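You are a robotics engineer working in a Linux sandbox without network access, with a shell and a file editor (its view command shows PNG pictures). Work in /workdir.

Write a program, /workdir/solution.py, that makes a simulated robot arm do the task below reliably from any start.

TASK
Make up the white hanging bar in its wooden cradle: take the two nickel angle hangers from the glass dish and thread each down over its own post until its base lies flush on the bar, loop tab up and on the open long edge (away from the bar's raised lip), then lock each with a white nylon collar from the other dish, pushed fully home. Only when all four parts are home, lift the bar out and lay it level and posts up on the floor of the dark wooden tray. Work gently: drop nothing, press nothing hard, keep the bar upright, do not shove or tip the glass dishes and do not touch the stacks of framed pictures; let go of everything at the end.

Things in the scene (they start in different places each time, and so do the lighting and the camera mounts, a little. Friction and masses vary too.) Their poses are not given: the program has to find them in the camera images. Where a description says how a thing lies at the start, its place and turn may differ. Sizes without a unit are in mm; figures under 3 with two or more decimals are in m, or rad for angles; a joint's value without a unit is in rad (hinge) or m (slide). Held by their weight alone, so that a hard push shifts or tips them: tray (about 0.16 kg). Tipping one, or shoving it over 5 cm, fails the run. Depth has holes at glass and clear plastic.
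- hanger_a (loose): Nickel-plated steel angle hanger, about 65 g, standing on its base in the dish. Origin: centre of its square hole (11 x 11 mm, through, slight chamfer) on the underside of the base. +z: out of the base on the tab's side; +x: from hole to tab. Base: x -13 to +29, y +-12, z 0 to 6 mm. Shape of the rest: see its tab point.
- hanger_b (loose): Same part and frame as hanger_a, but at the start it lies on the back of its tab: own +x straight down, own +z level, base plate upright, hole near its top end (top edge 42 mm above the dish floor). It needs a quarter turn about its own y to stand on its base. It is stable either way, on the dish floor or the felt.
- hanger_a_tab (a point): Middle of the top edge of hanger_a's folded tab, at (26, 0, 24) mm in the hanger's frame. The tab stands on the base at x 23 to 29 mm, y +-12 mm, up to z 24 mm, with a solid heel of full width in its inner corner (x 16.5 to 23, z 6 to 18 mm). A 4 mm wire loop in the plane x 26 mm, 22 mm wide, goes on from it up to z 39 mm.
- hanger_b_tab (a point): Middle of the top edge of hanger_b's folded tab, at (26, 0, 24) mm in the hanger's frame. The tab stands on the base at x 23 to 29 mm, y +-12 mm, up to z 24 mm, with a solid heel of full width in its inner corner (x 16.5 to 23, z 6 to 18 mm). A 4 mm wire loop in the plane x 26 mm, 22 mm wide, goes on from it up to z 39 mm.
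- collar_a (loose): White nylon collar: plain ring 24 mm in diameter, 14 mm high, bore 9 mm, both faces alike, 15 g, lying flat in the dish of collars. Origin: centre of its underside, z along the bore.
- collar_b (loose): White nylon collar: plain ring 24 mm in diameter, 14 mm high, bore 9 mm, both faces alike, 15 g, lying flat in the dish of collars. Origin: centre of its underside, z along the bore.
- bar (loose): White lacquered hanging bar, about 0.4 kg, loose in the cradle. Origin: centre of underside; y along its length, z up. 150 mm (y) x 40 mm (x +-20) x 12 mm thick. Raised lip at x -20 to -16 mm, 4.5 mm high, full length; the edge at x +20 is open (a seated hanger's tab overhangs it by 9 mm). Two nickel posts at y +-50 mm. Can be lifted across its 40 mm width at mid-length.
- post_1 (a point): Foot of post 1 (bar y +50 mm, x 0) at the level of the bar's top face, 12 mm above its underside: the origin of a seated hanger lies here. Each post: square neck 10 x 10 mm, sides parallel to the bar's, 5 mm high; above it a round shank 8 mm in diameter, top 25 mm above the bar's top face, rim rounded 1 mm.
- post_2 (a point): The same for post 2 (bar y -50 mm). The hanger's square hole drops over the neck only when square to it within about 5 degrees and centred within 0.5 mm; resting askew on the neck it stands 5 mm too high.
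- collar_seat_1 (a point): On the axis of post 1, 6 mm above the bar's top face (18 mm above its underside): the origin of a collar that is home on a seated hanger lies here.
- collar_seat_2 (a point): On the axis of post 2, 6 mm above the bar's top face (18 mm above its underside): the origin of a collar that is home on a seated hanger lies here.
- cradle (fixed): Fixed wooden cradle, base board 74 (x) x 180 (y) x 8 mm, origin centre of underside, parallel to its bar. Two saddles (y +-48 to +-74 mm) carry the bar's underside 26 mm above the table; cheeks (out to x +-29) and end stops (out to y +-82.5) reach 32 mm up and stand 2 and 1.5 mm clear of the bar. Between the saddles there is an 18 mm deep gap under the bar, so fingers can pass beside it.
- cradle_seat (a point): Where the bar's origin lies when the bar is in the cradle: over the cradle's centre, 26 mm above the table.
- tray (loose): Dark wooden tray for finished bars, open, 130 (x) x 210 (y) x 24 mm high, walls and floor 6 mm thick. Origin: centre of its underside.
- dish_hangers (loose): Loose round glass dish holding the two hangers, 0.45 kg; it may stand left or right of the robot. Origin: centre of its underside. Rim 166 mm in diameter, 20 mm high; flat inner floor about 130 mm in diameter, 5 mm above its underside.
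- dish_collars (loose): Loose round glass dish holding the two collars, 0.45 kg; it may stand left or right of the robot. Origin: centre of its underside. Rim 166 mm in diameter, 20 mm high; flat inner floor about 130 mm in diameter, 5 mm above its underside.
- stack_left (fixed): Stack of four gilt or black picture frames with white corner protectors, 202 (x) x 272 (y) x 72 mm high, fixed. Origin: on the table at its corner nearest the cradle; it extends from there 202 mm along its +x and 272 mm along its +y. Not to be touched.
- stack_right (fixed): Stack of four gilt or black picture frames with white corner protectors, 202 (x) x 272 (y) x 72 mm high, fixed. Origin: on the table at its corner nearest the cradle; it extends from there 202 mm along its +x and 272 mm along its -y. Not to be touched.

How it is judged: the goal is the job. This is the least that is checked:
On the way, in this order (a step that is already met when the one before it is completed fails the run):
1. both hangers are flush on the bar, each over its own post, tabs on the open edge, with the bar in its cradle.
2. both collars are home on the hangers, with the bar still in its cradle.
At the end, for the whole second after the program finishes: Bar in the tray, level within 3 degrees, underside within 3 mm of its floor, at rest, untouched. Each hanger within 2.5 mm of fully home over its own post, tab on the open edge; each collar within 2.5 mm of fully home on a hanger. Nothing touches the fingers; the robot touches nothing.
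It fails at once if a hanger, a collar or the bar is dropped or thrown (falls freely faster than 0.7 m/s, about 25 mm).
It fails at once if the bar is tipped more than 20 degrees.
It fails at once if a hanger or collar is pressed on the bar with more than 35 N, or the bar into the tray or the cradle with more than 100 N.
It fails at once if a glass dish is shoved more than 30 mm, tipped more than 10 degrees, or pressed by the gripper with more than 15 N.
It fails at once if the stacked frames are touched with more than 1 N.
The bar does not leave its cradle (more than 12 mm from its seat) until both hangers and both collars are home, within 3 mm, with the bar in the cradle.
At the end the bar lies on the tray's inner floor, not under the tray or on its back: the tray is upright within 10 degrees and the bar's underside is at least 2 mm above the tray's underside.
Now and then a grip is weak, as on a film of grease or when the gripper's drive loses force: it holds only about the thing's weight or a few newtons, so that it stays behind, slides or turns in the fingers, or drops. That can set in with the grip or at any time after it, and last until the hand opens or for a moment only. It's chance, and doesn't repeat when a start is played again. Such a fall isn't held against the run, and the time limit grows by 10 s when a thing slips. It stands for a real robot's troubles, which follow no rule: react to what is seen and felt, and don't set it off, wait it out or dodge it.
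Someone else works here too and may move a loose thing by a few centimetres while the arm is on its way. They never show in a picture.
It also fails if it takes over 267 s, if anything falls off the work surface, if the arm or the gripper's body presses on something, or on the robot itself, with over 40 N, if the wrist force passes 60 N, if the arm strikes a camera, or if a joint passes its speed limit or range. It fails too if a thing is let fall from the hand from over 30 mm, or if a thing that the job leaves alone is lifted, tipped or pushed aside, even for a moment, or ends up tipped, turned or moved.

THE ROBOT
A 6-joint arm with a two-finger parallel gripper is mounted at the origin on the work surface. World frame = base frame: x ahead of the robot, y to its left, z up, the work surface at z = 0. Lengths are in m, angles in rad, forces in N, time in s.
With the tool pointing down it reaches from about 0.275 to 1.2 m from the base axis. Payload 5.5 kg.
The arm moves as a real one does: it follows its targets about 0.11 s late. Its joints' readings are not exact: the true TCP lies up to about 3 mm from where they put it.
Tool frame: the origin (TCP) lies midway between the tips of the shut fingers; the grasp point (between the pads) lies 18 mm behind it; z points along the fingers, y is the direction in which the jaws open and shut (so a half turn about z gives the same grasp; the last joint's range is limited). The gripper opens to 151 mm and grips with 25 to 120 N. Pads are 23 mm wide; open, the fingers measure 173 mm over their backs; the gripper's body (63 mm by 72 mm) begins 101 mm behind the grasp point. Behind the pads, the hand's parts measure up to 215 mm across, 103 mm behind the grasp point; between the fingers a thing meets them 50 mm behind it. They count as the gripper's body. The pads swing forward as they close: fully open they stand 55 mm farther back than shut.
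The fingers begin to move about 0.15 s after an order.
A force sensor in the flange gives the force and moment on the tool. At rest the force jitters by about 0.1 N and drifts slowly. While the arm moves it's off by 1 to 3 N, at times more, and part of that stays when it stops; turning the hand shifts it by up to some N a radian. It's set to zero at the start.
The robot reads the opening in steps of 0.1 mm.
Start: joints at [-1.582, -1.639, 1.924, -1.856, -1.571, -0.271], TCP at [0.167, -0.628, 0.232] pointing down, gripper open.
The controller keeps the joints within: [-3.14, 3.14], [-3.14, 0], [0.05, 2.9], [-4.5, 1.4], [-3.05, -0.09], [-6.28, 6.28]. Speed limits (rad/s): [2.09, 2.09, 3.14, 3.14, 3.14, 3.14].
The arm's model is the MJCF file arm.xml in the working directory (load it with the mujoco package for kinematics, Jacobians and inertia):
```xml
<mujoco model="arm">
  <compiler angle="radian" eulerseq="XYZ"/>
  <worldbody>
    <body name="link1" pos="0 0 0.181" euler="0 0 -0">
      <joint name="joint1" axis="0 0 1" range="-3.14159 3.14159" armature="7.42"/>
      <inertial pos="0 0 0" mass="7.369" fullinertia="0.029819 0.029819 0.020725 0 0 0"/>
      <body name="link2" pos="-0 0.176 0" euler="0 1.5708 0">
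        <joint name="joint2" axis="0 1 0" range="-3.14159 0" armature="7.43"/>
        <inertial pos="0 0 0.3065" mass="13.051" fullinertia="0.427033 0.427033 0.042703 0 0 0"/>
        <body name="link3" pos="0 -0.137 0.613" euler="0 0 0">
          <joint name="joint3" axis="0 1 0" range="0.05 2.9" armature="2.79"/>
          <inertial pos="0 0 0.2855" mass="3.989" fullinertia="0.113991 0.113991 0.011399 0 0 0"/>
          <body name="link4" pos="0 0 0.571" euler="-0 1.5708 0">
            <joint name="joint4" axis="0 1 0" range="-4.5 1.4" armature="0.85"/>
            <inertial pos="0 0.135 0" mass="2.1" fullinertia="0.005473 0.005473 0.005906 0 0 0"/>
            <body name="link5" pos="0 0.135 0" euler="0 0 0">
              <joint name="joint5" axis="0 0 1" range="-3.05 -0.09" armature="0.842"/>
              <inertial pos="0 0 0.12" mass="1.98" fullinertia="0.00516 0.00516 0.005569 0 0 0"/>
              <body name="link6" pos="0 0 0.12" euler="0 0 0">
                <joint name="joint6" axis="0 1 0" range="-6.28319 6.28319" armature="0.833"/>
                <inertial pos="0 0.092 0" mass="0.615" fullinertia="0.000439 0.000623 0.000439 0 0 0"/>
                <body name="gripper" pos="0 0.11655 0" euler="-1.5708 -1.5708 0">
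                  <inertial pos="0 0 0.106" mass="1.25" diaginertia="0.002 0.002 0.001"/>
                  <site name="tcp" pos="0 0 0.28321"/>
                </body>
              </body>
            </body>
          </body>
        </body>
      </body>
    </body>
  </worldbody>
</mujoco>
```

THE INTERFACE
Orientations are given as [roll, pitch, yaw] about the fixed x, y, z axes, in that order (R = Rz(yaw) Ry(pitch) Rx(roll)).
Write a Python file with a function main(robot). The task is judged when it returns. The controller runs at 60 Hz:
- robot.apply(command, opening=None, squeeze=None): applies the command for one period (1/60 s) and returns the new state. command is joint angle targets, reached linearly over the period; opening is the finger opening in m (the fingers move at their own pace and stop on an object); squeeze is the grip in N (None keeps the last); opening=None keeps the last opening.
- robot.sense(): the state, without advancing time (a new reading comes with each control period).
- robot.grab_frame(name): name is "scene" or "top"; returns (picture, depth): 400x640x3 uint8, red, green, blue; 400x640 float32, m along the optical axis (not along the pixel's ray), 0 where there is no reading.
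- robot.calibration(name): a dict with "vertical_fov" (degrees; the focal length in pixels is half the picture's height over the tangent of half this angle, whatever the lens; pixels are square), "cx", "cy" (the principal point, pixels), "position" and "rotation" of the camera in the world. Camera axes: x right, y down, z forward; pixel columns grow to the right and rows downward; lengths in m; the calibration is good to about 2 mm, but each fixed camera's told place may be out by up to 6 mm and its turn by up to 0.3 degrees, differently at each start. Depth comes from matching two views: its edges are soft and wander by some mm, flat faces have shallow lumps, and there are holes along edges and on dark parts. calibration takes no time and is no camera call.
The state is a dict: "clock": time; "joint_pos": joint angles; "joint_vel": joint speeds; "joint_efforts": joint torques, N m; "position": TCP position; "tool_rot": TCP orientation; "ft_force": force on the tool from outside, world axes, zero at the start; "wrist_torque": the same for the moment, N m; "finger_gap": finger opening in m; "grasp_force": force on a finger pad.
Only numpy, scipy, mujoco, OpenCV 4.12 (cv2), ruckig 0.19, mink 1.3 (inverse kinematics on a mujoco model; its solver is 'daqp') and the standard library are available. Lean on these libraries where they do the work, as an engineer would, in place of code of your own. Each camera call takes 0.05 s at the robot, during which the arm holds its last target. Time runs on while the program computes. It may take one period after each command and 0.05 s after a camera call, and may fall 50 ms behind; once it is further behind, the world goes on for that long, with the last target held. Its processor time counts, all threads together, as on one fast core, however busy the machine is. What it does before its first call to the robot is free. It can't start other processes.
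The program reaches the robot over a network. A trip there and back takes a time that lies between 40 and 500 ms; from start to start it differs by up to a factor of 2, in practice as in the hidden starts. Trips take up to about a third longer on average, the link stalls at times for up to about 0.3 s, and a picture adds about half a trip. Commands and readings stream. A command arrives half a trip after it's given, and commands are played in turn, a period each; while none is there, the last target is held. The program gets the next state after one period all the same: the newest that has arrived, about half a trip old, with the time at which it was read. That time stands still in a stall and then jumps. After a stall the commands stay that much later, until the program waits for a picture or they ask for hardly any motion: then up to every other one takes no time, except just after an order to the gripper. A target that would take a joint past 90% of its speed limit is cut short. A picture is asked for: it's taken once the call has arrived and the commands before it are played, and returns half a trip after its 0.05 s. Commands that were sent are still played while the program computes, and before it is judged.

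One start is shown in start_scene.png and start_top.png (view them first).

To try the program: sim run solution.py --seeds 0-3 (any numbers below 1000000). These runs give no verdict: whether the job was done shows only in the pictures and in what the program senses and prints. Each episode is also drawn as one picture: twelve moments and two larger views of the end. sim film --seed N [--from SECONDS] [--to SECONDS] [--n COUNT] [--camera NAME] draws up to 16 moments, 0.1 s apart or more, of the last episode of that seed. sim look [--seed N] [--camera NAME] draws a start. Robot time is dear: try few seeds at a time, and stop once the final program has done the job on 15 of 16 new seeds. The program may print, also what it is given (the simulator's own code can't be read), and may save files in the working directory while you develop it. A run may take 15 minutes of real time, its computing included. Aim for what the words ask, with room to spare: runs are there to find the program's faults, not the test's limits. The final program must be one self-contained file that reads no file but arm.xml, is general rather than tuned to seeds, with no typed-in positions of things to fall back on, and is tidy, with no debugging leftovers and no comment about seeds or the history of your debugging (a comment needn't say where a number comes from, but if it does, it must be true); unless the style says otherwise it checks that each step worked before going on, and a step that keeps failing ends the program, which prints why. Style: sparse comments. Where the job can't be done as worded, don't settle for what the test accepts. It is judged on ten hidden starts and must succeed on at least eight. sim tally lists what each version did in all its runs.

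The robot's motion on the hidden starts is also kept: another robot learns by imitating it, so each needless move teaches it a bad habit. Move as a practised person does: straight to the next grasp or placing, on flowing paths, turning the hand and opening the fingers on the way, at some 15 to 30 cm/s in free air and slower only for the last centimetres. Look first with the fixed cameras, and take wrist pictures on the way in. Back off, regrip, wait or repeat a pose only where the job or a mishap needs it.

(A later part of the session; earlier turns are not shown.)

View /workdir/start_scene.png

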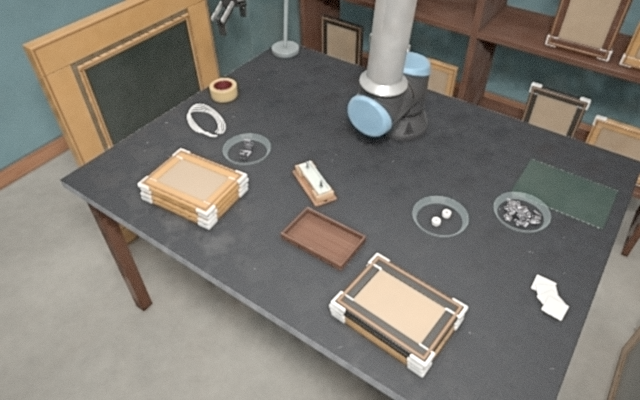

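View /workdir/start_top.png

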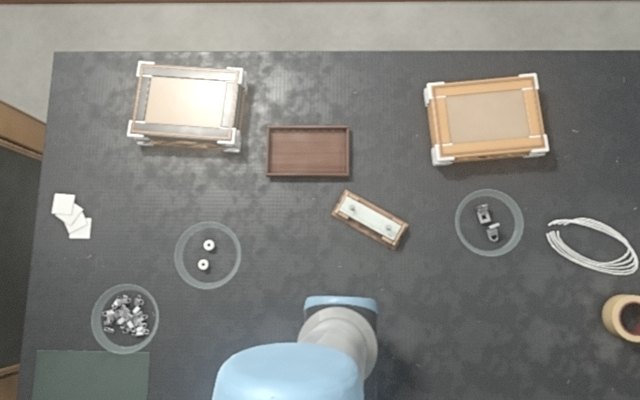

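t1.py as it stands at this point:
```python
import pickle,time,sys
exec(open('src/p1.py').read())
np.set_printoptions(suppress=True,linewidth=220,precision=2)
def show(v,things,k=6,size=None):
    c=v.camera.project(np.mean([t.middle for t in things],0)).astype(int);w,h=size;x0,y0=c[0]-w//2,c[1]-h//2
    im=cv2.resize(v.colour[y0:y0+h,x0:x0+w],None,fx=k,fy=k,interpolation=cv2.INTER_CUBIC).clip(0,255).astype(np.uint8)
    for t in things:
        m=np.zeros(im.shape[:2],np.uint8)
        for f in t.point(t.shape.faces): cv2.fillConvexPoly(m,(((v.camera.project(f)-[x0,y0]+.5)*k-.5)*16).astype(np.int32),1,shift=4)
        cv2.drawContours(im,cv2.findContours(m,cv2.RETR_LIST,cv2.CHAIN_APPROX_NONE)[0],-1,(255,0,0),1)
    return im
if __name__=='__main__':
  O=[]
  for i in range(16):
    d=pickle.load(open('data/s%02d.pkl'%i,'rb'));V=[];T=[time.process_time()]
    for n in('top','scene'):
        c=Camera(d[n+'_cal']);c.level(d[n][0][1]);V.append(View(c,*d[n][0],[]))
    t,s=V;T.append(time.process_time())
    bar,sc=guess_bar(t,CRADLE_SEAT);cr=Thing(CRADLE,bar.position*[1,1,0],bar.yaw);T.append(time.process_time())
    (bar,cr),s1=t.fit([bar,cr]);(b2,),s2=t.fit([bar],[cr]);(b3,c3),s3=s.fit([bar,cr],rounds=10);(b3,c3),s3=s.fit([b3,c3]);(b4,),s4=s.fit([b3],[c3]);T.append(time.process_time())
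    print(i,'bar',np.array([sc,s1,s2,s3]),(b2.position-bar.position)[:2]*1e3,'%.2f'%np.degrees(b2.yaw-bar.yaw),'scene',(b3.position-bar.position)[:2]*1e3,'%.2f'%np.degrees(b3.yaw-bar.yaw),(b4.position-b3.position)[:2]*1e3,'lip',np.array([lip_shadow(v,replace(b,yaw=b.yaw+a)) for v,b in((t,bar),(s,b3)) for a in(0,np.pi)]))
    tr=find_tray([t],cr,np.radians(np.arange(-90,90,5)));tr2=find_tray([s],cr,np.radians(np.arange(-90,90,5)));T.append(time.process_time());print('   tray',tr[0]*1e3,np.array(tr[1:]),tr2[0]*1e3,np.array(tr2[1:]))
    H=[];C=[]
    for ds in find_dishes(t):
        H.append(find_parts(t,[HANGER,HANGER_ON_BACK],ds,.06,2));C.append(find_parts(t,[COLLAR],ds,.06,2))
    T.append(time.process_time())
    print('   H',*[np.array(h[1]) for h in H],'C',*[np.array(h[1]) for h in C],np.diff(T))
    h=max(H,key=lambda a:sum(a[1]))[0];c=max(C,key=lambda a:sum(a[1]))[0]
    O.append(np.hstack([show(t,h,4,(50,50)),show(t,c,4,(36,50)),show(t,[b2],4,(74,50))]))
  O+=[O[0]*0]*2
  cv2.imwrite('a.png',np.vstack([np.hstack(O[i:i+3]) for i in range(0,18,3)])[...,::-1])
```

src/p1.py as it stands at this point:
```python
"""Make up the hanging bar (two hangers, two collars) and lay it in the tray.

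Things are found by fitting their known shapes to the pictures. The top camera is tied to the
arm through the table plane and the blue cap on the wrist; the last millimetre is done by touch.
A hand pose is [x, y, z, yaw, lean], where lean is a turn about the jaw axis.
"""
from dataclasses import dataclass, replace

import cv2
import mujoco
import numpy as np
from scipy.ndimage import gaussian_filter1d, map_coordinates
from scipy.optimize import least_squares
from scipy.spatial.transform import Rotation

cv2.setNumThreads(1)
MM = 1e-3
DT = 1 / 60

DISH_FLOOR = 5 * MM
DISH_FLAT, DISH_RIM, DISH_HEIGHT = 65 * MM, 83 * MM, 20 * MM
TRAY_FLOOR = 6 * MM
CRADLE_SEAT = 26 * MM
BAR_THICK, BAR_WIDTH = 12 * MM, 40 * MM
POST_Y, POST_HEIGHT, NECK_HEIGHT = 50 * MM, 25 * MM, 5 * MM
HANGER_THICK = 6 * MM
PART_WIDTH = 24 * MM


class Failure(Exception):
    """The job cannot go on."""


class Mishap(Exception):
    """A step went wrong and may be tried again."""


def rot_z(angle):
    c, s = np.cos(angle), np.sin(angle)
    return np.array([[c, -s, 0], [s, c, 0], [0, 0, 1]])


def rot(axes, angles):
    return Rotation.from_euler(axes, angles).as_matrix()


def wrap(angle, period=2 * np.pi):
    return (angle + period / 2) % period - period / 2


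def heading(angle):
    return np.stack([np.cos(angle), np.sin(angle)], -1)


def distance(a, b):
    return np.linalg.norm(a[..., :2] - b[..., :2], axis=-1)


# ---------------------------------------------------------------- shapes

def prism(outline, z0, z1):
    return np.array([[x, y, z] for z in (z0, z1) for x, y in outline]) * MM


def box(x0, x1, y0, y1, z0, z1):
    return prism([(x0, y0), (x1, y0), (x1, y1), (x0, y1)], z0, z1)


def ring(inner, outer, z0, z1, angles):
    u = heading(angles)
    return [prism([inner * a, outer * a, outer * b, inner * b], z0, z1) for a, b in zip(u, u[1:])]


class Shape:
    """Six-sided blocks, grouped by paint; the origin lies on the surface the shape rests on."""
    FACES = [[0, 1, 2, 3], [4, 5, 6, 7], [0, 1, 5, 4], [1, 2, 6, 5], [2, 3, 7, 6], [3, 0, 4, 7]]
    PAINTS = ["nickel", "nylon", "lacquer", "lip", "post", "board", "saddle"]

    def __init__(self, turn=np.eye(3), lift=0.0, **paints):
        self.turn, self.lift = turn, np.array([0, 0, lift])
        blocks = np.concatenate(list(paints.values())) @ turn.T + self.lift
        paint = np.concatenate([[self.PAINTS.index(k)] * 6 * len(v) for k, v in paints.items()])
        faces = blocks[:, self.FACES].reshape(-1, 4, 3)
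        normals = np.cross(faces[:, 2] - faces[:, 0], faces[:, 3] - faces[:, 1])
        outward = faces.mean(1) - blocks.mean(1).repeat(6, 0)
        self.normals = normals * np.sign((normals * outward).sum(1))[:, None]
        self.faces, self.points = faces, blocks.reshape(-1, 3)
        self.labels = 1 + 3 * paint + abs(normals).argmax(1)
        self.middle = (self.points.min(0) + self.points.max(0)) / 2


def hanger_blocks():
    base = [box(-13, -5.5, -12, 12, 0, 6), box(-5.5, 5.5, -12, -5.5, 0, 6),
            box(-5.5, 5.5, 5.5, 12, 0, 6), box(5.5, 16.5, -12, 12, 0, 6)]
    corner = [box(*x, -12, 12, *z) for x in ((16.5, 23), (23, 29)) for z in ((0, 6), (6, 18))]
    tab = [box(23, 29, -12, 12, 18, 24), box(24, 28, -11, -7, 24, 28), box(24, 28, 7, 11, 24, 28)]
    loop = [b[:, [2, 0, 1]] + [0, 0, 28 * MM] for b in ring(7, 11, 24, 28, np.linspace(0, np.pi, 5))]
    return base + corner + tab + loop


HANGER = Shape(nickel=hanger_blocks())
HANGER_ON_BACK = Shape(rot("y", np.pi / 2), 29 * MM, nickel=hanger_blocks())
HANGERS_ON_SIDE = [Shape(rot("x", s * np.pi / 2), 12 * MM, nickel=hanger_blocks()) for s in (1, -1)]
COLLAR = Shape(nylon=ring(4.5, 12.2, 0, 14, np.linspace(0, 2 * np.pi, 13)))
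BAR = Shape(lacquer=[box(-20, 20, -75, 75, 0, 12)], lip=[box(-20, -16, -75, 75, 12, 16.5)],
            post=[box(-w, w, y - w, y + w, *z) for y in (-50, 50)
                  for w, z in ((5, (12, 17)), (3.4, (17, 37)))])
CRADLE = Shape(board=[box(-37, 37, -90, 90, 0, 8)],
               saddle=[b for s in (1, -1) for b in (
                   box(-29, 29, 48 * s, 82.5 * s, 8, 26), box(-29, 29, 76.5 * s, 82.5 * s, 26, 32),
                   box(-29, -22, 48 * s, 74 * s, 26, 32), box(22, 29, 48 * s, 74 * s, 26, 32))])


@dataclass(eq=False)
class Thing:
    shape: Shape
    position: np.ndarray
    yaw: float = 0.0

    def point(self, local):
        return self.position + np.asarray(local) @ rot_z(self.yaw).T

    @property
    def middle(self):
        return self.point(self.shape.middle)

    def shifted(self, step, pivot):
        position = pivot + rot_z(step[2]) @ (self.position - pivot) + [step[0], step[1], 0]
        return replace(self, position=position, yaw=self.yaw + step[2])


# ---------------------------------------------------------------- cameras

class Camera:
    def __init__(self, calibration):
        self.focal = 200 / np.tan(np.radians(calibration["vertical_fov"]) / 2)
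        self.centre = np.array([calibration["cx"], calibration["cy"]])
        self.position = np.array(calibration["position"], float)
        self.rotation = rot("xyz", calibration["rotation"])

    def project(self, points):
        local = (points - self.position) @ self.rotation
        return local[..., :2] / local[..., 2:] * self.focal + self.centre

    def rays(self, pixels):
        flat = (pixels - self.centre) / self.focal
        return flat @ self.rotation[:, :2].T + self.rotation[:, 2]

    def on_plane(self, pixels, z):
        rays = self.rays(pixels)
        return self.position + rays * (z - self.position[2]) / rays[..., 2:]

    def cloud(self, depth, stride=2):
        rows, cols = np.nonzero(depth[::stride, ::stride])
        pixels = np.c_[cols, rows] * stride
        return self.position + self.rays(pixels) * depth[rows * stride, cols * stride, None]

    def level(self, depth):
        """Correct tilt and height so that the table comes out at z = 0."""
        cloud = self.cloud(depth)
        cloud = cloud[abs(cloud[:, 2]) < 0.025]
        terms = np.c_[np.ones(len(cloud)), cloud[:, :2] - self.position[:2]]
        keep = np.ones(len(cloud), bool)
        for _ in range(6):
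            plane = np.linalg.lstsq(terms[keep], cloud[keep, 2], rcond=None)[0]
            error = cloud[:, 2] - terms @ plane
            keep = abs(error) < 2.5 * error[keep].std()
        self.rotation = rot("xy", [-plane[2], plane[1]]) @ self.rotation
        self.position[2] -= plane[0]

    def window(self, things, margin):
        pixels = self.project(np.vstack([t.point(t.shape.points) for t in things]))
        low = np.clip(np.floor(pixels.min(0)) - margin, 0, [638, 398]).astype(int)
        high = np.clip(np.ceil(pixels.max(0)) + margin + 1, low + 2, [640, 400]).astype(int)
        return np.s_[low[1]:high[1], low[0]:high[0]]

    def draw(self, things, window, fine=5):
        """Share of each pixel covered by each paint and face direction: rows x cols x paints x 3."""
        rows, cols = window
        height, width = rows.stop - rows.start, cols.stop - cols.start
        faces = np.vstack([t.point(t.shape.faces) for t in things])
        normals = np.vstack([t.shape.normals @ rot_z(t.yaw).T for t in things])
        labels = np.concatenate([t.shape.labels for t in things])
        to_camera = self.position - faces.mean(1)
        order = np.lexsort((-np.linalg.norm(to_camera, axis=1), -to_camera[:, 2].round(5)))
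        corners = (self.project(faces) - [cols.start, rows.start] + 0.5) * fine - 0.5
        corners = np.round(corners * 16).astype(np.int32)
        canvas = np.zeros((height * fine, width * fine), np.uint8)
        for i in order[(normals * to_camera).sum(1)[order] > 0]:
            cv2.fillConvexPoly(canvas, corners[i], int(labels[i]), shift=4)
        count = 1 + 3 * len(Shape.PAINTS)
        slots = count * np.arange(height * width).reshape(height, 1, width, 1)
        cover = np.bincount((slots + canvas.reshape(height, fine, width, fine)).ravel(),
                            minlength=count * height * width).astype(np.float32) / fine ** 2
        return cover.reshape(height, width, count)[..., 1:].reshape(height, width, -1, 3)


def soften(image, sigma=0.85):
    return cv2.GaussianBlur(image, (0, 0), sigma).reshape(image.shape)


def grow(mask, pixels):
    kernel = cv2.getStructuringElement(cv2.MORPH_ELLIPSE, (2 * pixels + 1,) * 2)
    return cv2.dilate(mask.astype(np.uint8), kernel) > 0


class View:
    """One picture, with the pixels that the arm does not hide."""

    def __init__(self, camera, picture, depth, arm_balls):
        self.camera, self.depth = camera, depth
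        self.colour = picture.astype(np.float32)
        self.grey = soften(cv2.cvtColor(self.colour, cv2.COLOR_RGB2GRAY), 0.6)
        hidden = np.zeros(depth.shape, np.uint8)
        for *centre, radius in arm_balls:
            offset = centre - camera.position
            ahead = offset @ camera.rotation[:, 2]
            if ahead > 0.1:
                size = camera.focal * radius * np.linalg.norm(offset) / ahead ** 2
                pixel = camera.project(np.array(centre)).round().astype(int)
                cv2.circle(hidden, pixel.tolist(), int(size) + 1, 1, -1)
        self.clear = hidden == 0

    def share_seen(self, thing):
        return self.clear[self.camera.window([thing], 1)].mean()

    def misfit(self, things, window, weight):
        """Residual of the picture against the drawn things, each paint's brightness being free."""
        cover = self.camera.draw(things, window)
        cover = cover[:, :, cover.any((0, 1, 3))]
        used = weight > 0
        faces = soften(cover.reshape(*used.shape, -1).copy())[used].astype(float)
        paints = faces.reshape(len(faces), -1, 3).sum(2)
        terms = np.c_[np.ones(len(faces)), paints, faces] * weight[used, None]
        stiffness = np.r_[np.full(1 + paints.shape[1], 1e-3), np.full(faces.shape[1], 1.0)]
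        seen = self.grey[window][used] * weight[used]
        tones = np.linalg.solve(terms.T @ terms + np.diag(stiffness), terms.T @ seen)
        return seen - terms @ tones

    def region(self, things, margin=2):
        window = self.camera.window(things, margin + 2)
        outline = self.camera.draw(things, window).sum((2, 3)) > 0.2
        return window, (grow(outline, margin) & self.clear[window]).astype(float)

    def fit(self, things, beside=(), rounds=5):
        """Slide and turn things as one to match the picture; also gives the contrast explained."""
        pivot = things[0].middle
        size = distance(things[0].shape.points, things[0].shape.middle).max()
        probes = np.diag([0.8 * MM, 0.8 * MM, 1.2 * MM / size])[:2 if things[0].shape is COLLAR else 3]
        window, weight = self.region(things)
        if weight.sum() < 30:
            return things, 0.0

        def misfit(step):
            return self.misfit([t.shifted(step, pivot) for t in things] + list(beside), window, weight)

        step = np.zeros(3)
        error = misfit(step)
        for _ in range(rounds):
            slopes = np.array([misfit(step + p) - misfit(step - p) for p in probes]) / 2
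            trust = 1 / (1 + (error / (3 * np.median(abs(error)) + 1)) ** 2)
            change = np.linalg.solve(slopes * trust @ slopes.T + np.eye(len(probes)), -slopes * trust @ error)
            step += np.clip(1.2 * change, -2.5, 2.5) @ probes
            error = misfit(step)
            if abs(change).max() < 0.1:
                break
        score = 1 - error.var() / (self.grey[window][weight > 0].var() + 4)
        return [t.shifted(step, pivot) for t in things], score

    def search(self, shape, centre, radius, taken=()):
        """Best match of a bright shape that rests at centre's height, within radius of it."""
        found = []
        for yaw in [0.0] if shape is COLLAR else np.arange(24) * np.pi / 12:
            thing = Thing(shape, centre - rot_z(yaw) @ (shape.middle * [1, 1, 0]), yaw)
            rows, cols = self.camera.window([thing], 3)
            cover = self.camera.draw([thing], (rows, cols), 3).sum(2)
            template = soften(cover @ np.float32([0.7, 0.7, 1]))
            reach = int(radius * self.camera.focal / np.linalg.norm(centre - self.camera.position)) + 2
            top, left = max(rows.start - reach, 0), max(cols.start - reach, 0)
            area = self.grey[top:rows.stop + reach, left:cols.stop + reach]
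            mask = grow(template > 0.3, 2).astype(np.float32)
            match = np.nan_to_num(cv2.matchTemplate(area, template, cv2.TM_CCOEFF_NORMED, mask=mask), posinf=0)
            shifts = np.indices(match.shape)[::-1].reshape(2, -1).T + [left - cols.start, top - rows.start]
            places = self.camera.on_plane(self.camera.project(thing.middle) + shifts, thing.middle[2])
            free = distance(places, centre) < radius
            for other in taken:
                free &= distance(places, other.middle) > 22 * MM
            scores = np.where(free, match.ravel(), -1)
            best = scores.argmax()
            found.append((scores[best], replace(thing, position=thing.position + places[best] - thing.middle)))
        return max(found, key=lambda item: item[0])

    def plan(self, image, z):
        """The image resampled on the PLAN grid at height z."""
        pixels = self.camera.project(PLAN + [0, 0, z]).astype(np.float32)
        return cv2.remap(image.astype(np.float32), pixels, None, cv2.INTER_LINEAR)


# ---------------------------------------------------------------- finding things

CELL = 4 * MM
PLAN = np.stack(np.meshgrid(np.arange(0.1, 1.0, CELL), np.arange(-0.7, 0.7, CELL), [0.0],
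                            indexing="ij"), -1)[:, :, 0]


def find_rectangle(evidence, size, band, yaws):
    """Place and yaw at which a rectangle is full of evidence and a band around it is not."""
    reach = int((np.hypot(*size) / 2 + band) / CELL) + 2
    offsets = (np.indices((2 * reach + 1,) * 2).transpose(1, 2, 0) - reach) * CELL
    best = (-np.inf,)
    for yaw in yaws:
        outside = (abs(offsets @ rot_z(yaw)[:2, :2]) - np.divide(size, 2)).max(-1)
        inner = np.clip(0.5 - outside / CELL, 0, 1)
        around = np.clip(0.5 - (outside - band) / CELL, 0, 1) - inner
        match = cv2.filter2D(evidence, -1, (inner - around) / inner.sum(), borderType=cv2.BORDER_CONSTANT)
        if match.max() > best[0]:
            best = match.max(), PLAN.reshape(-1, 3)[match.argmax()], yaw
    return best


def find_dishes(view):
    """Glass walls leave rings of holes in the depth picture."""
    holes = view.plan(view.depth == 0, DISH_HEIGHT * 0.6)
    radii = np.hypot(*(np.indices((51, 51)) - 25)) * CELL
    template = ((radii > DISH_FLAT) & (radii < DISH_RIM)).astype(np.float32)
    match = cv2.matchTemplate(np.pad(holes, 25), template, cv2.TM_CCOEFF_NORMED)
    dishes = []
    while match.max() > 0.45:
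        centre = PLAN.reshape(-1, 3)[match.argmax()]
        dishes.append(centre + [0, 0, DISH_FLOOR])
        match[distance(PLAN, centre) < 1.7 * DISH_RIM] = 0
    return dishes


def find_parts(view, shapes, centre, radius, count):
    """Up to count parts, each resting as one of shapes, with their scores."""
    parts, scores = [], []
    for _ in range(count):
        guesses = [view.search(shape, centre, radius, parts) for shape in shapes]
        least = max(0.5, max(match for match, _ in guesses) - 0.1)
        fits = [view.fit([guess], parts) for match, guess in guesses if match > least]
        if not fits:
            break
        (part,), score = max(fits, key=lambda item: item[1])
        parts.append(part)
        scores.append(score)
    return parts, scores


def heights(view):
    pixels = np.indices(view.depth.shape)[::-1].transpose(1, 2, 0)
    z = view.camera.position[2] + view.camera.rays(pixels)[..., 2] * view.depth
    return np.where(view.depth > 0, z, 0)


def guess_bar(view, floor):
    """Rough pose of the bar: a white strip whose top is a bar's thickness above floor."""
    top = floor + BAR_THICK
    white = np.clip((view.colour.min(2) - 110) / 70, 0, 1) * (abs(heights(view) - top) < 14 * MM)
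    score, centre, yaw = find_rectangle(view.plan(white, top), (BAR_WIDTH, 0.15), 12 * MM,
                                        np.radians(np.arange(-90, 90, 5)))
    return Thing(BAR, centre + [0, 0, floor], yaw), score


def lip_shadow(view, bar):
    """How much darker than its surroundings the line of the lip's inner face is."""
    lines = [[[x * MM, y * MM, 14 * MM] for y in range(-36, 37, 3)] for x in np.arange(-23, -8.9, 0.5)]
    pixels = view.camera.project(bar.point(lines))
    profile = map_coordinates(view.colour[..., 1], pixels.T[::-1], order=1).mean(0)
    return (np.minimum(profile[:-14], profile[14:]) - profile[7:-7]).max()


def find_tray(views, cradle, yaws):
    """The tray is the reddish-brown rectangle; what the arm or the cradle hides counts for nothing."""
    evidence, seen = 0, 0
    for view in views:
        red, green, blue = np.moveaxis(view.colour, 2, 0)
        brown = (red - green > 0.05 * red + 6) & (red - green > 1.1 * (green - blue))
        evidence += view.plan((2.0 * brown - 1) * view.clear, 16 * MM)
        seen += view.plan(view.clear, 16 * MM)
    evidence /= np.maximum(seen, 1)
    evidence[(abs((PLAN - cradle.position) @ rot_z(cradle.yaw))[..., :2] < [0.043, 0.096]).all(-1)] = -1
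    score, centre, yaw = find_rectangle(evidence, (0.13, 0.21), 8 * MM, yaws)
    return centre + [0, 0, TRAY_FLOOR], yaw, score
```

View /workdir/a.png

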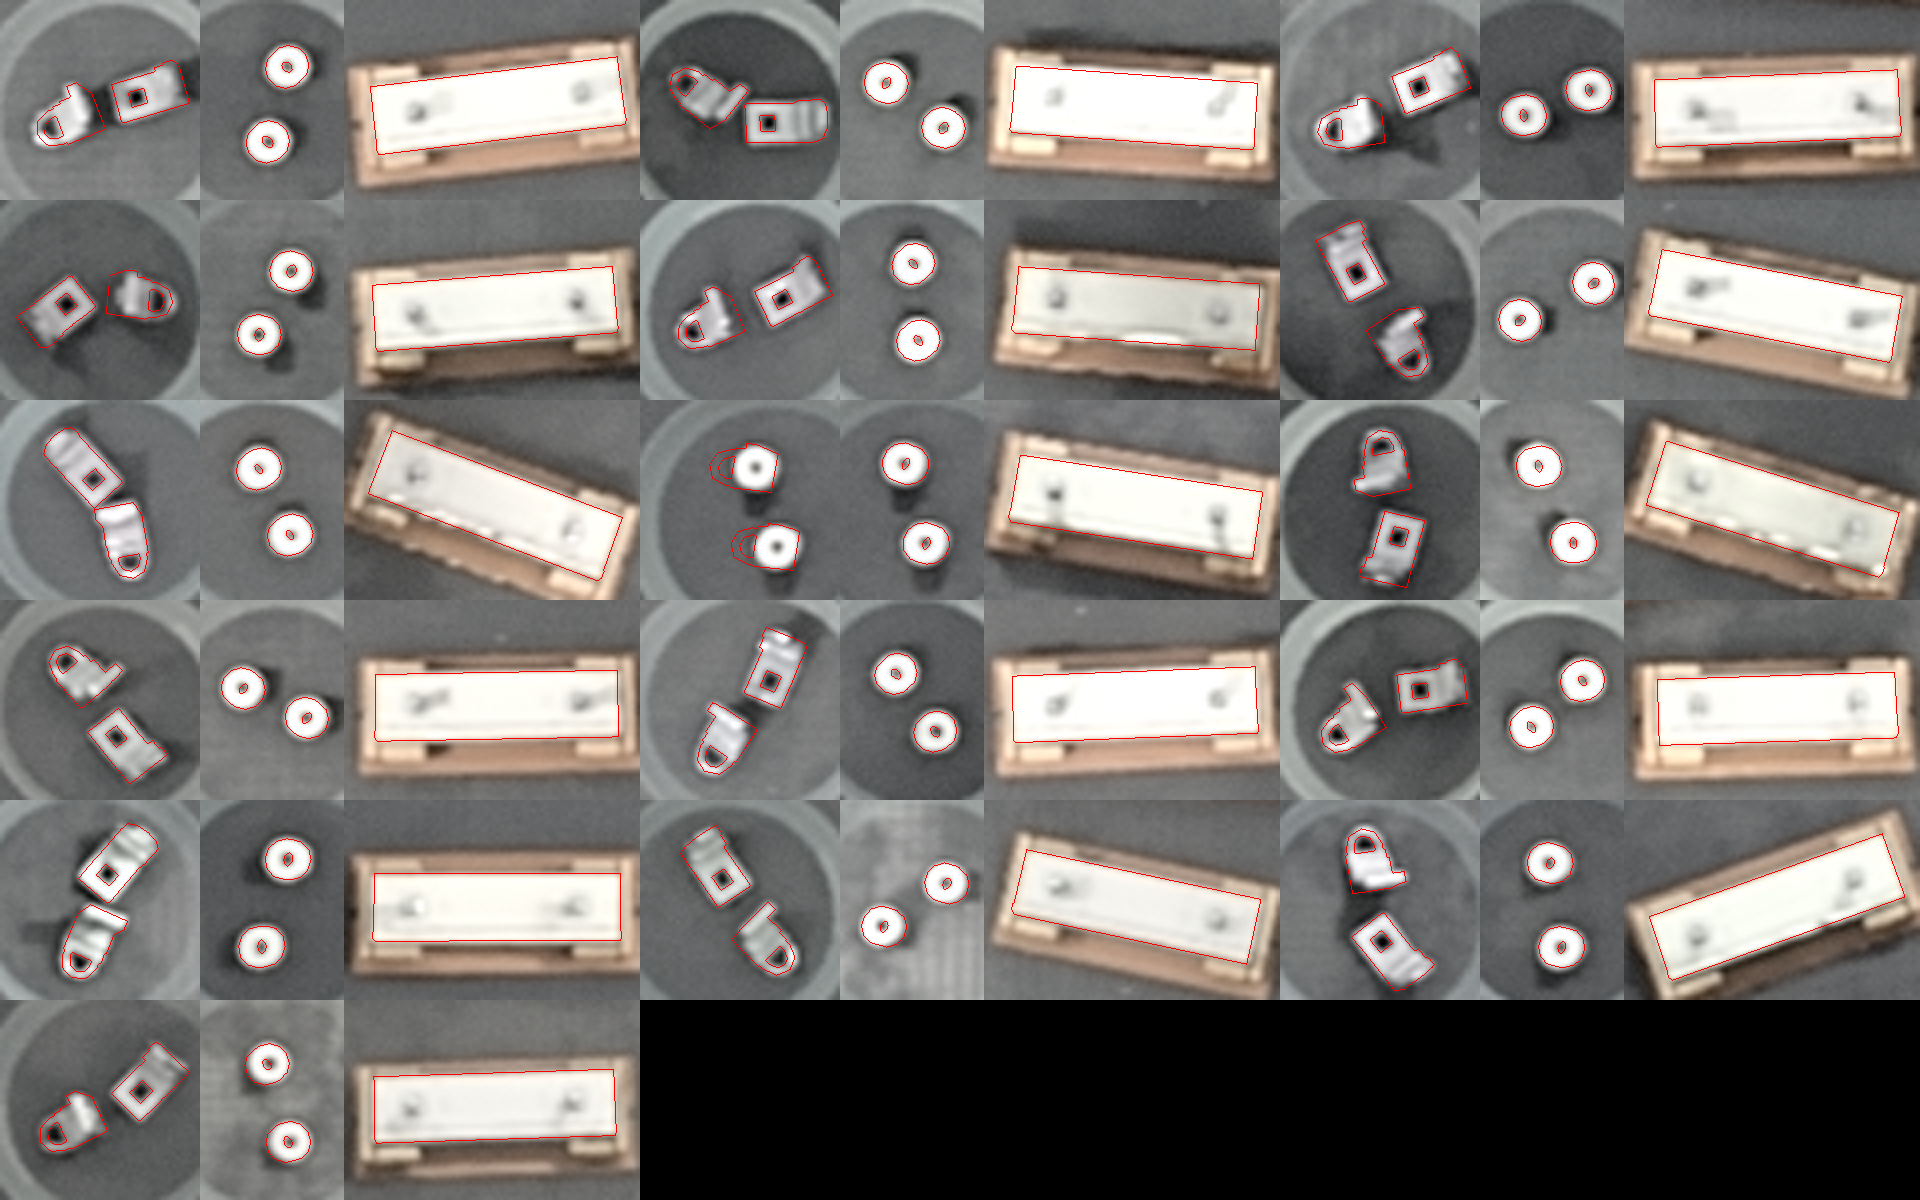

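```bash
cd /workdir; cat > t2.py <<'E'
exec(open('t1.py').read().split("if __name__")[0])
from multiprocessing import Pool
D=[]
for i in range(16):
    d=pickle.load(open('data/s%02d.pkl'%i,'rb'));V=[]
    for n in('top','scene'):
        c=Camera(d[n+'_cal']);c.level(d[n][0][1]);V.append(View(c,*d[n][0],[]))
    t,s=V;bar,sc=guess_bar(t,CRADLE_SEAT);cr=Thing(CRADLE,bar.position*[1,1,0],bar.yaw);B=t.fit([bar,cr])[0];B2=s.fit(s.fit(B,rounds=10)[0])[0]
    ds=find_dishes(t);ds.pop(np.argmax([sum(find_parts(t,[COLLAR],x,.06,2)[1]) for x in ds]))
    H=find_parts(t,[HANGER,HANGER_ON_BACK],ds[0],.06,2)[0];D.append((t,s,B,B2,H))
    if i==7:print([(h.shape is HANGER,h.position*1e3,h.yaw) for h in H],[t.search(x,ds[0],.06,H[:1]) for x in(HANGER,HANGER_ON_BACK)])
def run(a):
    gam,sig,ch,ridge,pre=a
    def misfit(self,things,window,weight):
        cover=self.camera.draw(things,window);cover=cover[:,:,cover.any((0,1,3))];used=weight>0
        faces=soften(cover.reshape(*used.shape,-1).copy(),sig)[used].astype(float);paints=faces.reshape(len(faces),-1,3).sum(2)
        A=np.c_[np.ones(len(faces)),paints,faces];st=np.r_[np.full(1+paints.shape[1],1e-3),np.full(faces.shape[1],ridge)]
        g=self.grey[window][used]/255;y=g**gam;w=(g/g.mean())**(1-gam)
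        for k in range(3):
            p=A@np.linalg.solve(A.T*w@A+np.diag(st),A.T*w@y);w=np.where((g>.96)&(p>y*.97),.02,w)
        return 255*(g-np.clip(p,.005,.985)**(1/gam))
    View.misfit=misfit;E=[];S=[]
    for t,s,B,B2,H in D:
        e=[];sc=[]
        for v,b in((t,B),(s,B2)):
            v.grey=v.colour@np.float32([.3,.59,.11] if ch==0 else [0,0,1])
            if pre:v.grey=soften(v.grey,pre)
            (bar,cr),s1=v.fit(b);(b2,),s2=v.fit([bar],[cr]);e+=[*((b2.position-bar.position)@rot_z(bar.yaw))[:2]*1e3,np.degrees(b2.yaw-bar.yaw)];sc+=[s2]
        E.append(e);S.append(sc+[t.fit([H[k]],[H[1-k]])[1] for k in(0,1)])
    return a,np.mean(E,0),np.std(E,0),np.mean(S,0)*100
for r in Pool(4).map(run,[(g,s,c,r,p) for g in(1,2.2) for s,p in((.6,0),(.8,.6),(1.,.6)) for c in(0,1) for r in(1,5)]):print(*r)
E
export OMP_NUM_THREADS=1 OPENBLAS_NUM_THREADS=1; python t2.py
```

```text
[(True, array([ 498.47, -152.93,    5.  ]), np.float64(5.90476094386817)), (True, array([ 444.32, -164.3 ,    5.  ]), np.float64(-0.00711976346634826))] [(np.float32(0.6963617), Thing(shape=<__main__.Shape object at 0x7fd1df0674d0>, position=array([ 0.45, -0.16,  0.  ]), yaw=np.float64(0.0))), (np.float32(0.6952987), Thing(shape=<__main__.Shape object at 0x7fd1de31c190>, position=array([ 0.47, -0.16,  0.01]), yaw=np.float64(3.141592653589793)))]
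(1, 0.6, 0, 1, 0) [ 0.28 -0.14 -0.06  0.1   0.22 -0.07] [0.76 1.03 0.36 0.91 0.53 0.25] [84.35 93.31 86.27 80.43]
(1, 0.6, 0, 5, 0) [ 0.35 -0.23 -0.08  0.24 -0.02  0.  ] [0.84 1.09 0.38 1.3  0.73 0.32] [84.05 92.63 85.31 79.78]
(1, 0.6, 1, 1, 0) [ 0.17 -0.08 -0.07  0.05 -0.01 -0.08] [0.55 0.71 0.3  0.88 0.67 0.23] [88.72 93.68 86.13 80.31]
(1, 0.6, 1, 5, 0) [ 0.19 -0.12 -0.08  0.39  0.04 -0.06] [0.5  0.7  0.32 1.33 0.67 0.26] [88.39 93.16 85.28 79.58]
(1, 0.8, 0, 1, 0.6) [ 0.33 -0.33 -0.04  0.24  0.34 -0.11] [0.8  1.08 0.4  1.03 0.81 0.31] [86.69 95.11 88.14 82.66]
(1, 0.8, 0, 5, 0.6) [ 0.4  -0.24 -0.06  0.36 -0.12 -0.07] [0.91 1.11 0.41 1.49 0.87 0.4 ] [86.19 94.31 86.87 81.69]
(1, 0.8, 1, 1, 0.6) [ 0.08 -0.22 -0.05  0.61  0.22 -0.18] [0.76 0.82 0.32 1.32 0.79 0.28] [90.61 95.66 88.01 82.5 ]
(1, 0.8, 1, 5, 0.6) [ 0.15 -0.18 -0.07  0.48  0.01 -0.16] [0.77 0.84 0.33 1.26 0.8  0.29] [90.11 94.89 86.75 81.43]
(1, 1.0, 0, 1, 0.6) [ 0.1  -0.41  0.04  0.33  0.08 -0.12] [1.29 1.32 0.43 1.27 1.13 0.36] [87.19 95.1  87.37 81.41]
(1, 1.0, 0, 5, 0.6) [ 0.4  -0.22 -0.02  0.53 -0.07 -0.07] [1.06 1.16 0.44 1.61 0.89 0.41] [85.7  94.08 85.58 80.25]
(1, 1.0, 1, 1, 0.6) [ 0.26 -0.26 -0.06  0.6   0.27 -0.13] [0.76 0.91 0.3  1.45 1.04 0.28] [90.48 95.56 87.28 81.24]
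(1, 1.0, 1, 5, 0.6) [ 0.35 -0.17 -0.11  0.66  0.15 -0.12] [0.6  0.84 0.3  1.42 0.76 0.33] [89.87 94.57 85.42 80.15]
(2.2, 0.6, 0, 1, 0) [ 0.36 -0.03 -0.07 -0.08  0.02 -0.04] [0.54 0.99 0.3  0.39 0.62 0.29] [85.56 93.72   nan   nan]
(2.2, 0.6, 0, 5, 0) [ 0.38 -0.07 -0.08 -0.09 -0.14 -0.02] [0.62 1.01 0.33 0.4  0.69 0.31] [85.27 92.97   nan   nan]
(2.2, 0.6, 1, 1, 0) [ 0.28 -0.12 -0.06  0.01  0.04 -0.03] [0.34 0.71 0.25 0.48 0.59 0.22] [89.6  94.14   nan   nan]
(2.2, 0.6, 1, 5, 0) [ 0.28 -0.11 -0.09  0.1  -0.08 -0.04] [0.33 0.67 0.27 0.83 0.69 0.23] [89.27 93.57   nan   nan]
(2.2, 0.8, 0, 1, 0.6) [ 0.37 -0.14 -0.06  0.17  0.03 -0.07] [0.62 1.05 0.33 0.53 0.72 0.32] [88.06 95.23 88.27 83.62]
(2.2, 0.8, 0, 5, 0.6) [ 0.36 -0.13 -0.09  0.07 -0.31 -0.03] [0.72 1.1  0.37 0.71 0.7  0.31] [87.35 94.41 86.63 82.24]
(2.2, 0.8, 1, 1, 0.6) [ 0.32 -0.15 -0.08  0.23  0.03 -0.07] [0.43 0.82 0.26 0.77 0.67 0.28] [91.38 95.62 88.1  83.45]
(2.2, 0.8, 1, 5, 0.6) [ 0.3  -0.16 -0.09  0.32 -0.15 -0.05] [0.4  0.79 0.29 1.06 0.77 0.23] [90.84 94.92 86.5  82.14]
(2.2, 1.0, 0, 1, 0.6) [ 0.44 -0.34 -0.   -0.13 -0.03 -0.07] [0.65 1.17 0.4  0.35 0.87 0.31] [88.52 95.18 86.61 82.18]
(2.2, 1.0, 0, 5, 0.6) [ 0.46 -0.26 -0.05 -0.26 -0.33 -0.1 ] [0.85 1.19 0.42 0.51 0.96 0.34] [87.42 94.13 84.52 80.4 ]
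(2.2, 1.0, 1, 1, 0.6) [ 0.47 -0.22 -0.06  0.17  0.06 -0.05] [0.45 0.89 0.28 0.87 0.85 0.23] [91.71 95.58 86.49 81.78]
(2.2, 1.0, 1, 5, 0.6) [ 0.49 -0.19 -0.09 -0.03 -0.23 -0.07] [0.45 0.84 0.29 0.88 0.66 0.3 ] [90.85 94.59 84.28 80.05]
/workdir/t2.py:18: RuntimeWarning: divide by zero encountered in power
  g=self.grey[window][used]/255;y=g**gam;w=(g/g.mean())**(1-gam)
/workdir/t2.py:20: RuntimeWarning: invalid value encountered in matmul
  p=A@np.linalg.solve(A.T*w@A+np.diag(st),A.T*w@y);w=np.where((g>.96)&(p>y*.97),.02,w)
<string>:187: RuntimeWarning: invalid value encountered in cast
/workdir/t2.py:20: RuntimeWarning: invalid value encountered in multiply
  p=A@np.linalg.solve(A.T*w@A+np.diag(st),A.T*w@y);w=np.where((g>.96)&(p>y*.97),.02,w)
/workdir/t2.py:18: RuntimeWarning: divide by zero encountered in power
  g=self.grey[window][used]/255;y=g**gam;w=(g/g.mean())**(1-gam)
/workdir/t2.py:20: RuntimeWarning: invalid value encountered in matmul
  p=A@np.linalg.solve(A.T*w@A+np.diag(st),A.T*w@y);w=np.where((g>.96)&(p>y*.97),.02,w)
<string>:187: RuntimeWarning: invalid value encountered in cast
/workdir/t2.py:20: RuntimeWarning: invalid value encountered in multiply
  p=A@np.linalg.solve(A.T*w@A+np.diag(st),A.T*w@y);w=np.where((g>.96)&(p>y*.97),.02,w)
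```

```bash
cd /workdir; python - <<'E'
s=open('src/p1.py').read()
i=s.index("        faces = soften(cover.reshape(*used");j=s.index("    def region")
s=s[:i]+'''        faces = soften(cover.reshape(*used.shape, -1).copy())[used].astype(float)
        paints = faces.reshape(len(faces), -1, 3).sum(2)
        whole = paints.sum(1, keepdims=True)
        across = np.argwhere(used) / used.shape - 0.5
        terms = np.c_[np.ones(len(faces)), whole, whole * across, paints, faces]
        stiffness = np.diag(np.repeat([1e-3, 0.5, 0.3, 1.0], [2, 2, paints.shape[1], faces.shape[1]]))
        seen = np.maximum(self.tone[window][used] / 255, 0.12)
        light, trust = seen ** GAMMA, (seen / seen.mean()) ** (1 - GAMMA)
        for _ in range(3):
            drawn = terms @ np.linalg.solve(terms.T * trust @ terms + stiffness, terms.T * trust @ light)
            trust[(seen > 0.96) & (drawn > 0.97 * light)] = 0.02  # saturated pixels
        return 255 * (seen - np.clip(drawn, 0.005, 0.985) ** (1 / GAMMA))

'''+s[j:]
s=s.replace("        used = weight > 0\n","").replace("window, weight","window, used").replace("weight.sum()","used.sum()").replace("[weight > 0]","[used]")
s=s.replace("(grow(outline, margin) & self.clear[window]).astype(float)","grow(outline, margin) & self.clear[window]")
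s=s.replace("self.grey = soften(cv2.cvtColor(self.colour, cv2.COLOR_RGB2GRAY), 0.6)","self.tone = self.colour[..., 2].copy()  # blue sets white off from wood best").replace("self.grey","self.tone")
s=s.replace("sigma=0.85","sigma=0.62").replace("DT = 1 / 60\n","DT = 1 / 60\nGAMMA = 2.2\n")
s=s.replace('PAINTS = ["nickel", ','PAINTS = ["end", "base", "heel", "tab", ')
s=s.replace("""    base = [box(-13, -5.5, -12, 12, 0, 6), box(-5.5, 5.5, -12, -5.5, 0, 6),
            box(-5.5, 5.5, 5.5, 12, 0, 6), box(5.5, 16.5, -12, 12, 0, 6)]
    corner =""","""    base = [box(-5.5, 5.5, -12, -5.5, 0, 6), box(-5.5, 5.5, 5.5, 12, 0, 6), box(5.5, 16.5, -12, 12, 0, 6)]
    heel =""").replace("return base + corner + tab + loop","return dict(end=[box(-13, -5.5, -12, 12, 0, 6)], base=base, heel=heel, tab=tab + loop)").replace("nickel=hanger_blocks()","**hanger_blocks()")
s=s.replace("[0.7, 0.7, 1]))","[0.5, 0.5, 1]), 0.8)")
open('src/p1.py','w').write(s)
s=open('t1.py').read()
s=s.replace("h=max(H,key=lambda a:sum(a[1]))[0];c=max(C,key=lambda a:sum(a[1]))[0]","k=np.argmax([sum(a[1]) for a in C]);c=C[k][0];H.pop(k);h=max(H,key=lambda a:sum(a[1]))[0]").replace(";print('   tray'",";('   tray'")
open('t1.py','w').write(s)
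E
export OMP_NUM_THREADS=1 OPENBLAS_NUM_THREADS=1; python t1.py
```

View /workdir/a.png

```text
0 bar [0.75 0.95 0.94 0.93] [ 0.06 -0.21] 0.19 scene [-6.4  -1.05] -0.21 [-0.61  0.1 ] lip [ 5.32 -1.25 -1.01 -0.01]
   H [0.88 0.87] [0.82 0.72] [0.45 0.41] C [0.55 0.48] [0.97 0.98] [0.57 0.48] [0.02 0.14 0.19 0.25 0.68]
1 bar [0.72 0.95 0.92 0.92] [ 0.6  -0.83] -0.54 scene [-2.4  -4.57] -0.32 [-0.4  -1.35] lip [  2.12   0.   -30.56   0.  ]
   H [0.92 0.9 ] [0.81 0.84] [0.62 0.49] C [0.46 0.46] [0.96 0.95] [0.62 0.54] [0.02 0.14 0.2  0.24 0.65]
2 bar [0.81 0.93 0.95 0.94] [ 0.07 -0.62] 0.31 scene [-4.74 -0.02] 0.20 [-0.07 -0.03] lip [ 8.65 -0.85 -2.87  0.  ]
   H [0.9  0.89] [0.74 0.78] [0.55 0.59] C [0.6  0.47] [0.98 0.98] [0.62 0.53] [0.02 0.14 0.2  0.24 0.69]
3 bar [0.78 0.95 0.96 0.97] [ 0.14 -0.5 ] -0.02 scene [-0.42  0.62] 0.28 [ 0.14 -0.19] lip [ 7.63 -0.8   0.88  0.  ]
   H [0.79 0.77] [0.92 0.86] [0.61 0.58] C [0.96 0.96] [0.59 0.46] [0.58 0.53] [0.02 0.14 0.13 0.24 0.64]
4 bar [0.76 0.9  0.9  0.86] [0.66 0.55] -0.35 scene [ 4.55 -0.17] 0.26 [-0.4   0.08] lip [ 9.02 -0.41  2.11 -2.71]
   H [0.92 0.89] [0.85 0.84] [0.72 0.59] C [0.46 0.49] [0.97 0.97] [0.54 0.52] [0.02 0.14 0.2  0.24 0.7 ]
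5 bar [0.76 0.95 0.92 0.93] [-0.1   0.19] -0.12 scene [-1.99 -1.99] -0.20 [0.27 0.78] lip [  7.39  -2.27 -36.08   0.01]
   H [0.83 0.8 ] [0.92 0.91] [0.58 0.54] C [0.97 0.96] [0.47 0.53] [0.54 0.53] [0.02 0.13 0.16 0.24 0.68]
6 bar [0.76 0.95 0.92 0.92] [0.5  0.39] 0.07 scene [6.61 0.24] -0.05 [0.56 0.71] lip [  9.19  -1.53 -16.97   0.71]
   H [0.92 0.91] [0.84 0.87] [0.58 0.69] C [0.48 0.59] [0.98 0.97] [0.5  0.67] [0.02 0.14 0.26 0.24 0.69]
7 bar [0.79 0.95 0.95 0.97] [ 0.18 -0.15] 0.43 scene [0.31 1.27] -0.44 [0.21 0.07] lip [ 4.79 -0.06  0.86 -0.01]
   H [0.85 0.85] [0.84 0.85] [0.52 0.44] C [0.54 0.44] [0.97 0.97] [0.62 0.57] [0.02 0.13 0.16 0.24 0.67]
8 bar [0.81 0.93 0.88 0.9 ] [0.2  0.51] 0.01 scene [-1.15  3.45] -0.09 [-0.48 -0.43] lip [ 1.21 -1.75 -2.56 -2.46]
   H [0.93 0.92] [0.74 0.72] [0.62 0.64] C [0.55 0.53] [0.94 0.94] [0.6  0.64] [0.02 0.13 0.16 0.24 0.69]
9 bar [0.74 0.94 0.91 0.94] [-0.03  0.22] -0.08 scene [-10.9  -3.1] -0.10 [-0.18  0.54] lip [ 7.99 -3.12 -2.31 -0.01]
   H [0.82 0.73] [0.93 0.89] [0.51 0.5 ] C [0.95 0.95] [0.63 0.47] [0.52 0.41] [0.02 0.14 0.24 0.24 0.65]
10 bar [0.75 0.97 0.95 0.95] [0.11 0.22] -0.27 scene [-1.24  9.56] 0.04 [0.26 0.03] lip [ 4.04 -0.02 -2.41 -0.02]
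   H [0.9  0.85] [0.77 0.81] [0.62 0.57] C [0.64 0.63] [0.98 0.97] [0.57 0.49] [0.02 0.13 0.19 0.24 0.64]
11 bar [0.74 0.95 0.95 0.9 ] [-0.43 -0.56] 0.13 scene [ 4.71 -2.21] 0.40 [-0.46 -0.03] lip [ 6.39 -0.66  5.08 -3.31]
   H [0.84 0.85] [0.93 0.89] [0.55 0.59] C [0.97 0.97] [0.55 0.55] [0.65 0.53] [0.02 0.14 0.23 0.24 0.67]
12 bar [0.73 0.95 0.95 0.92] [-0.02  0.46] 0.14 scene [ 1.76 10.03] 0.10 [-0.39 -0.93] lip [  9.64  -0.47 -18.52  -0.1 ]
   H [0.73 0.8 ] [0.87 0.85] [0.5  0.52] C [0.97 0.98] [0.46 0.49] [0.59 0.51] [0.02 0.14 0.22 0.25 0.7 ]
13 bar [0.71 0.96 0.94 0.93] [0.17 0.53] -0.09 scene [-8.3  -1.91] 0.17 [-0.15  0.88] lip [ 3.68 -2.06 -0.52 -0.01]
   H [0.92 0.89] [0.77 0.77] [0.55 0.45] C [0.5  0.48] [0.95 0.95] [0.56 0.42] [0.02 0.14 0.26 0.25 0.69]
14 bar [0.74 0.96 0.96 0.95] [0.09 0.4 ] -0.16 scene [ 5.5  -3.66] -0.46 [0.85 0.12] lip [ 5.68 -0.32 -1.5  -0.14]
   H [0.91 0.91] [0.83 0.79] [0.47 0.66] C [0.58 0.53] [0.98 0.97] [0.55 0.39] [0.02 0.14 0.26 0.25 0.71]
15 bar [0.79 0.94 0.95 0.93] [ 0.47 -0.27] -0.05 scene [-5.8  -0.03] -0.49 [ 0.21 -1.41] lip [ 4.82 -1.76 -1.12  0.  ]
   H [0.91 0.9 ] [0.72 0.74] [0.54 0.57] C [0.71 0.46] [0.96 0.97] [0.57 0.38] [0.02 0.14 0.27 0.25 0.72]
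```

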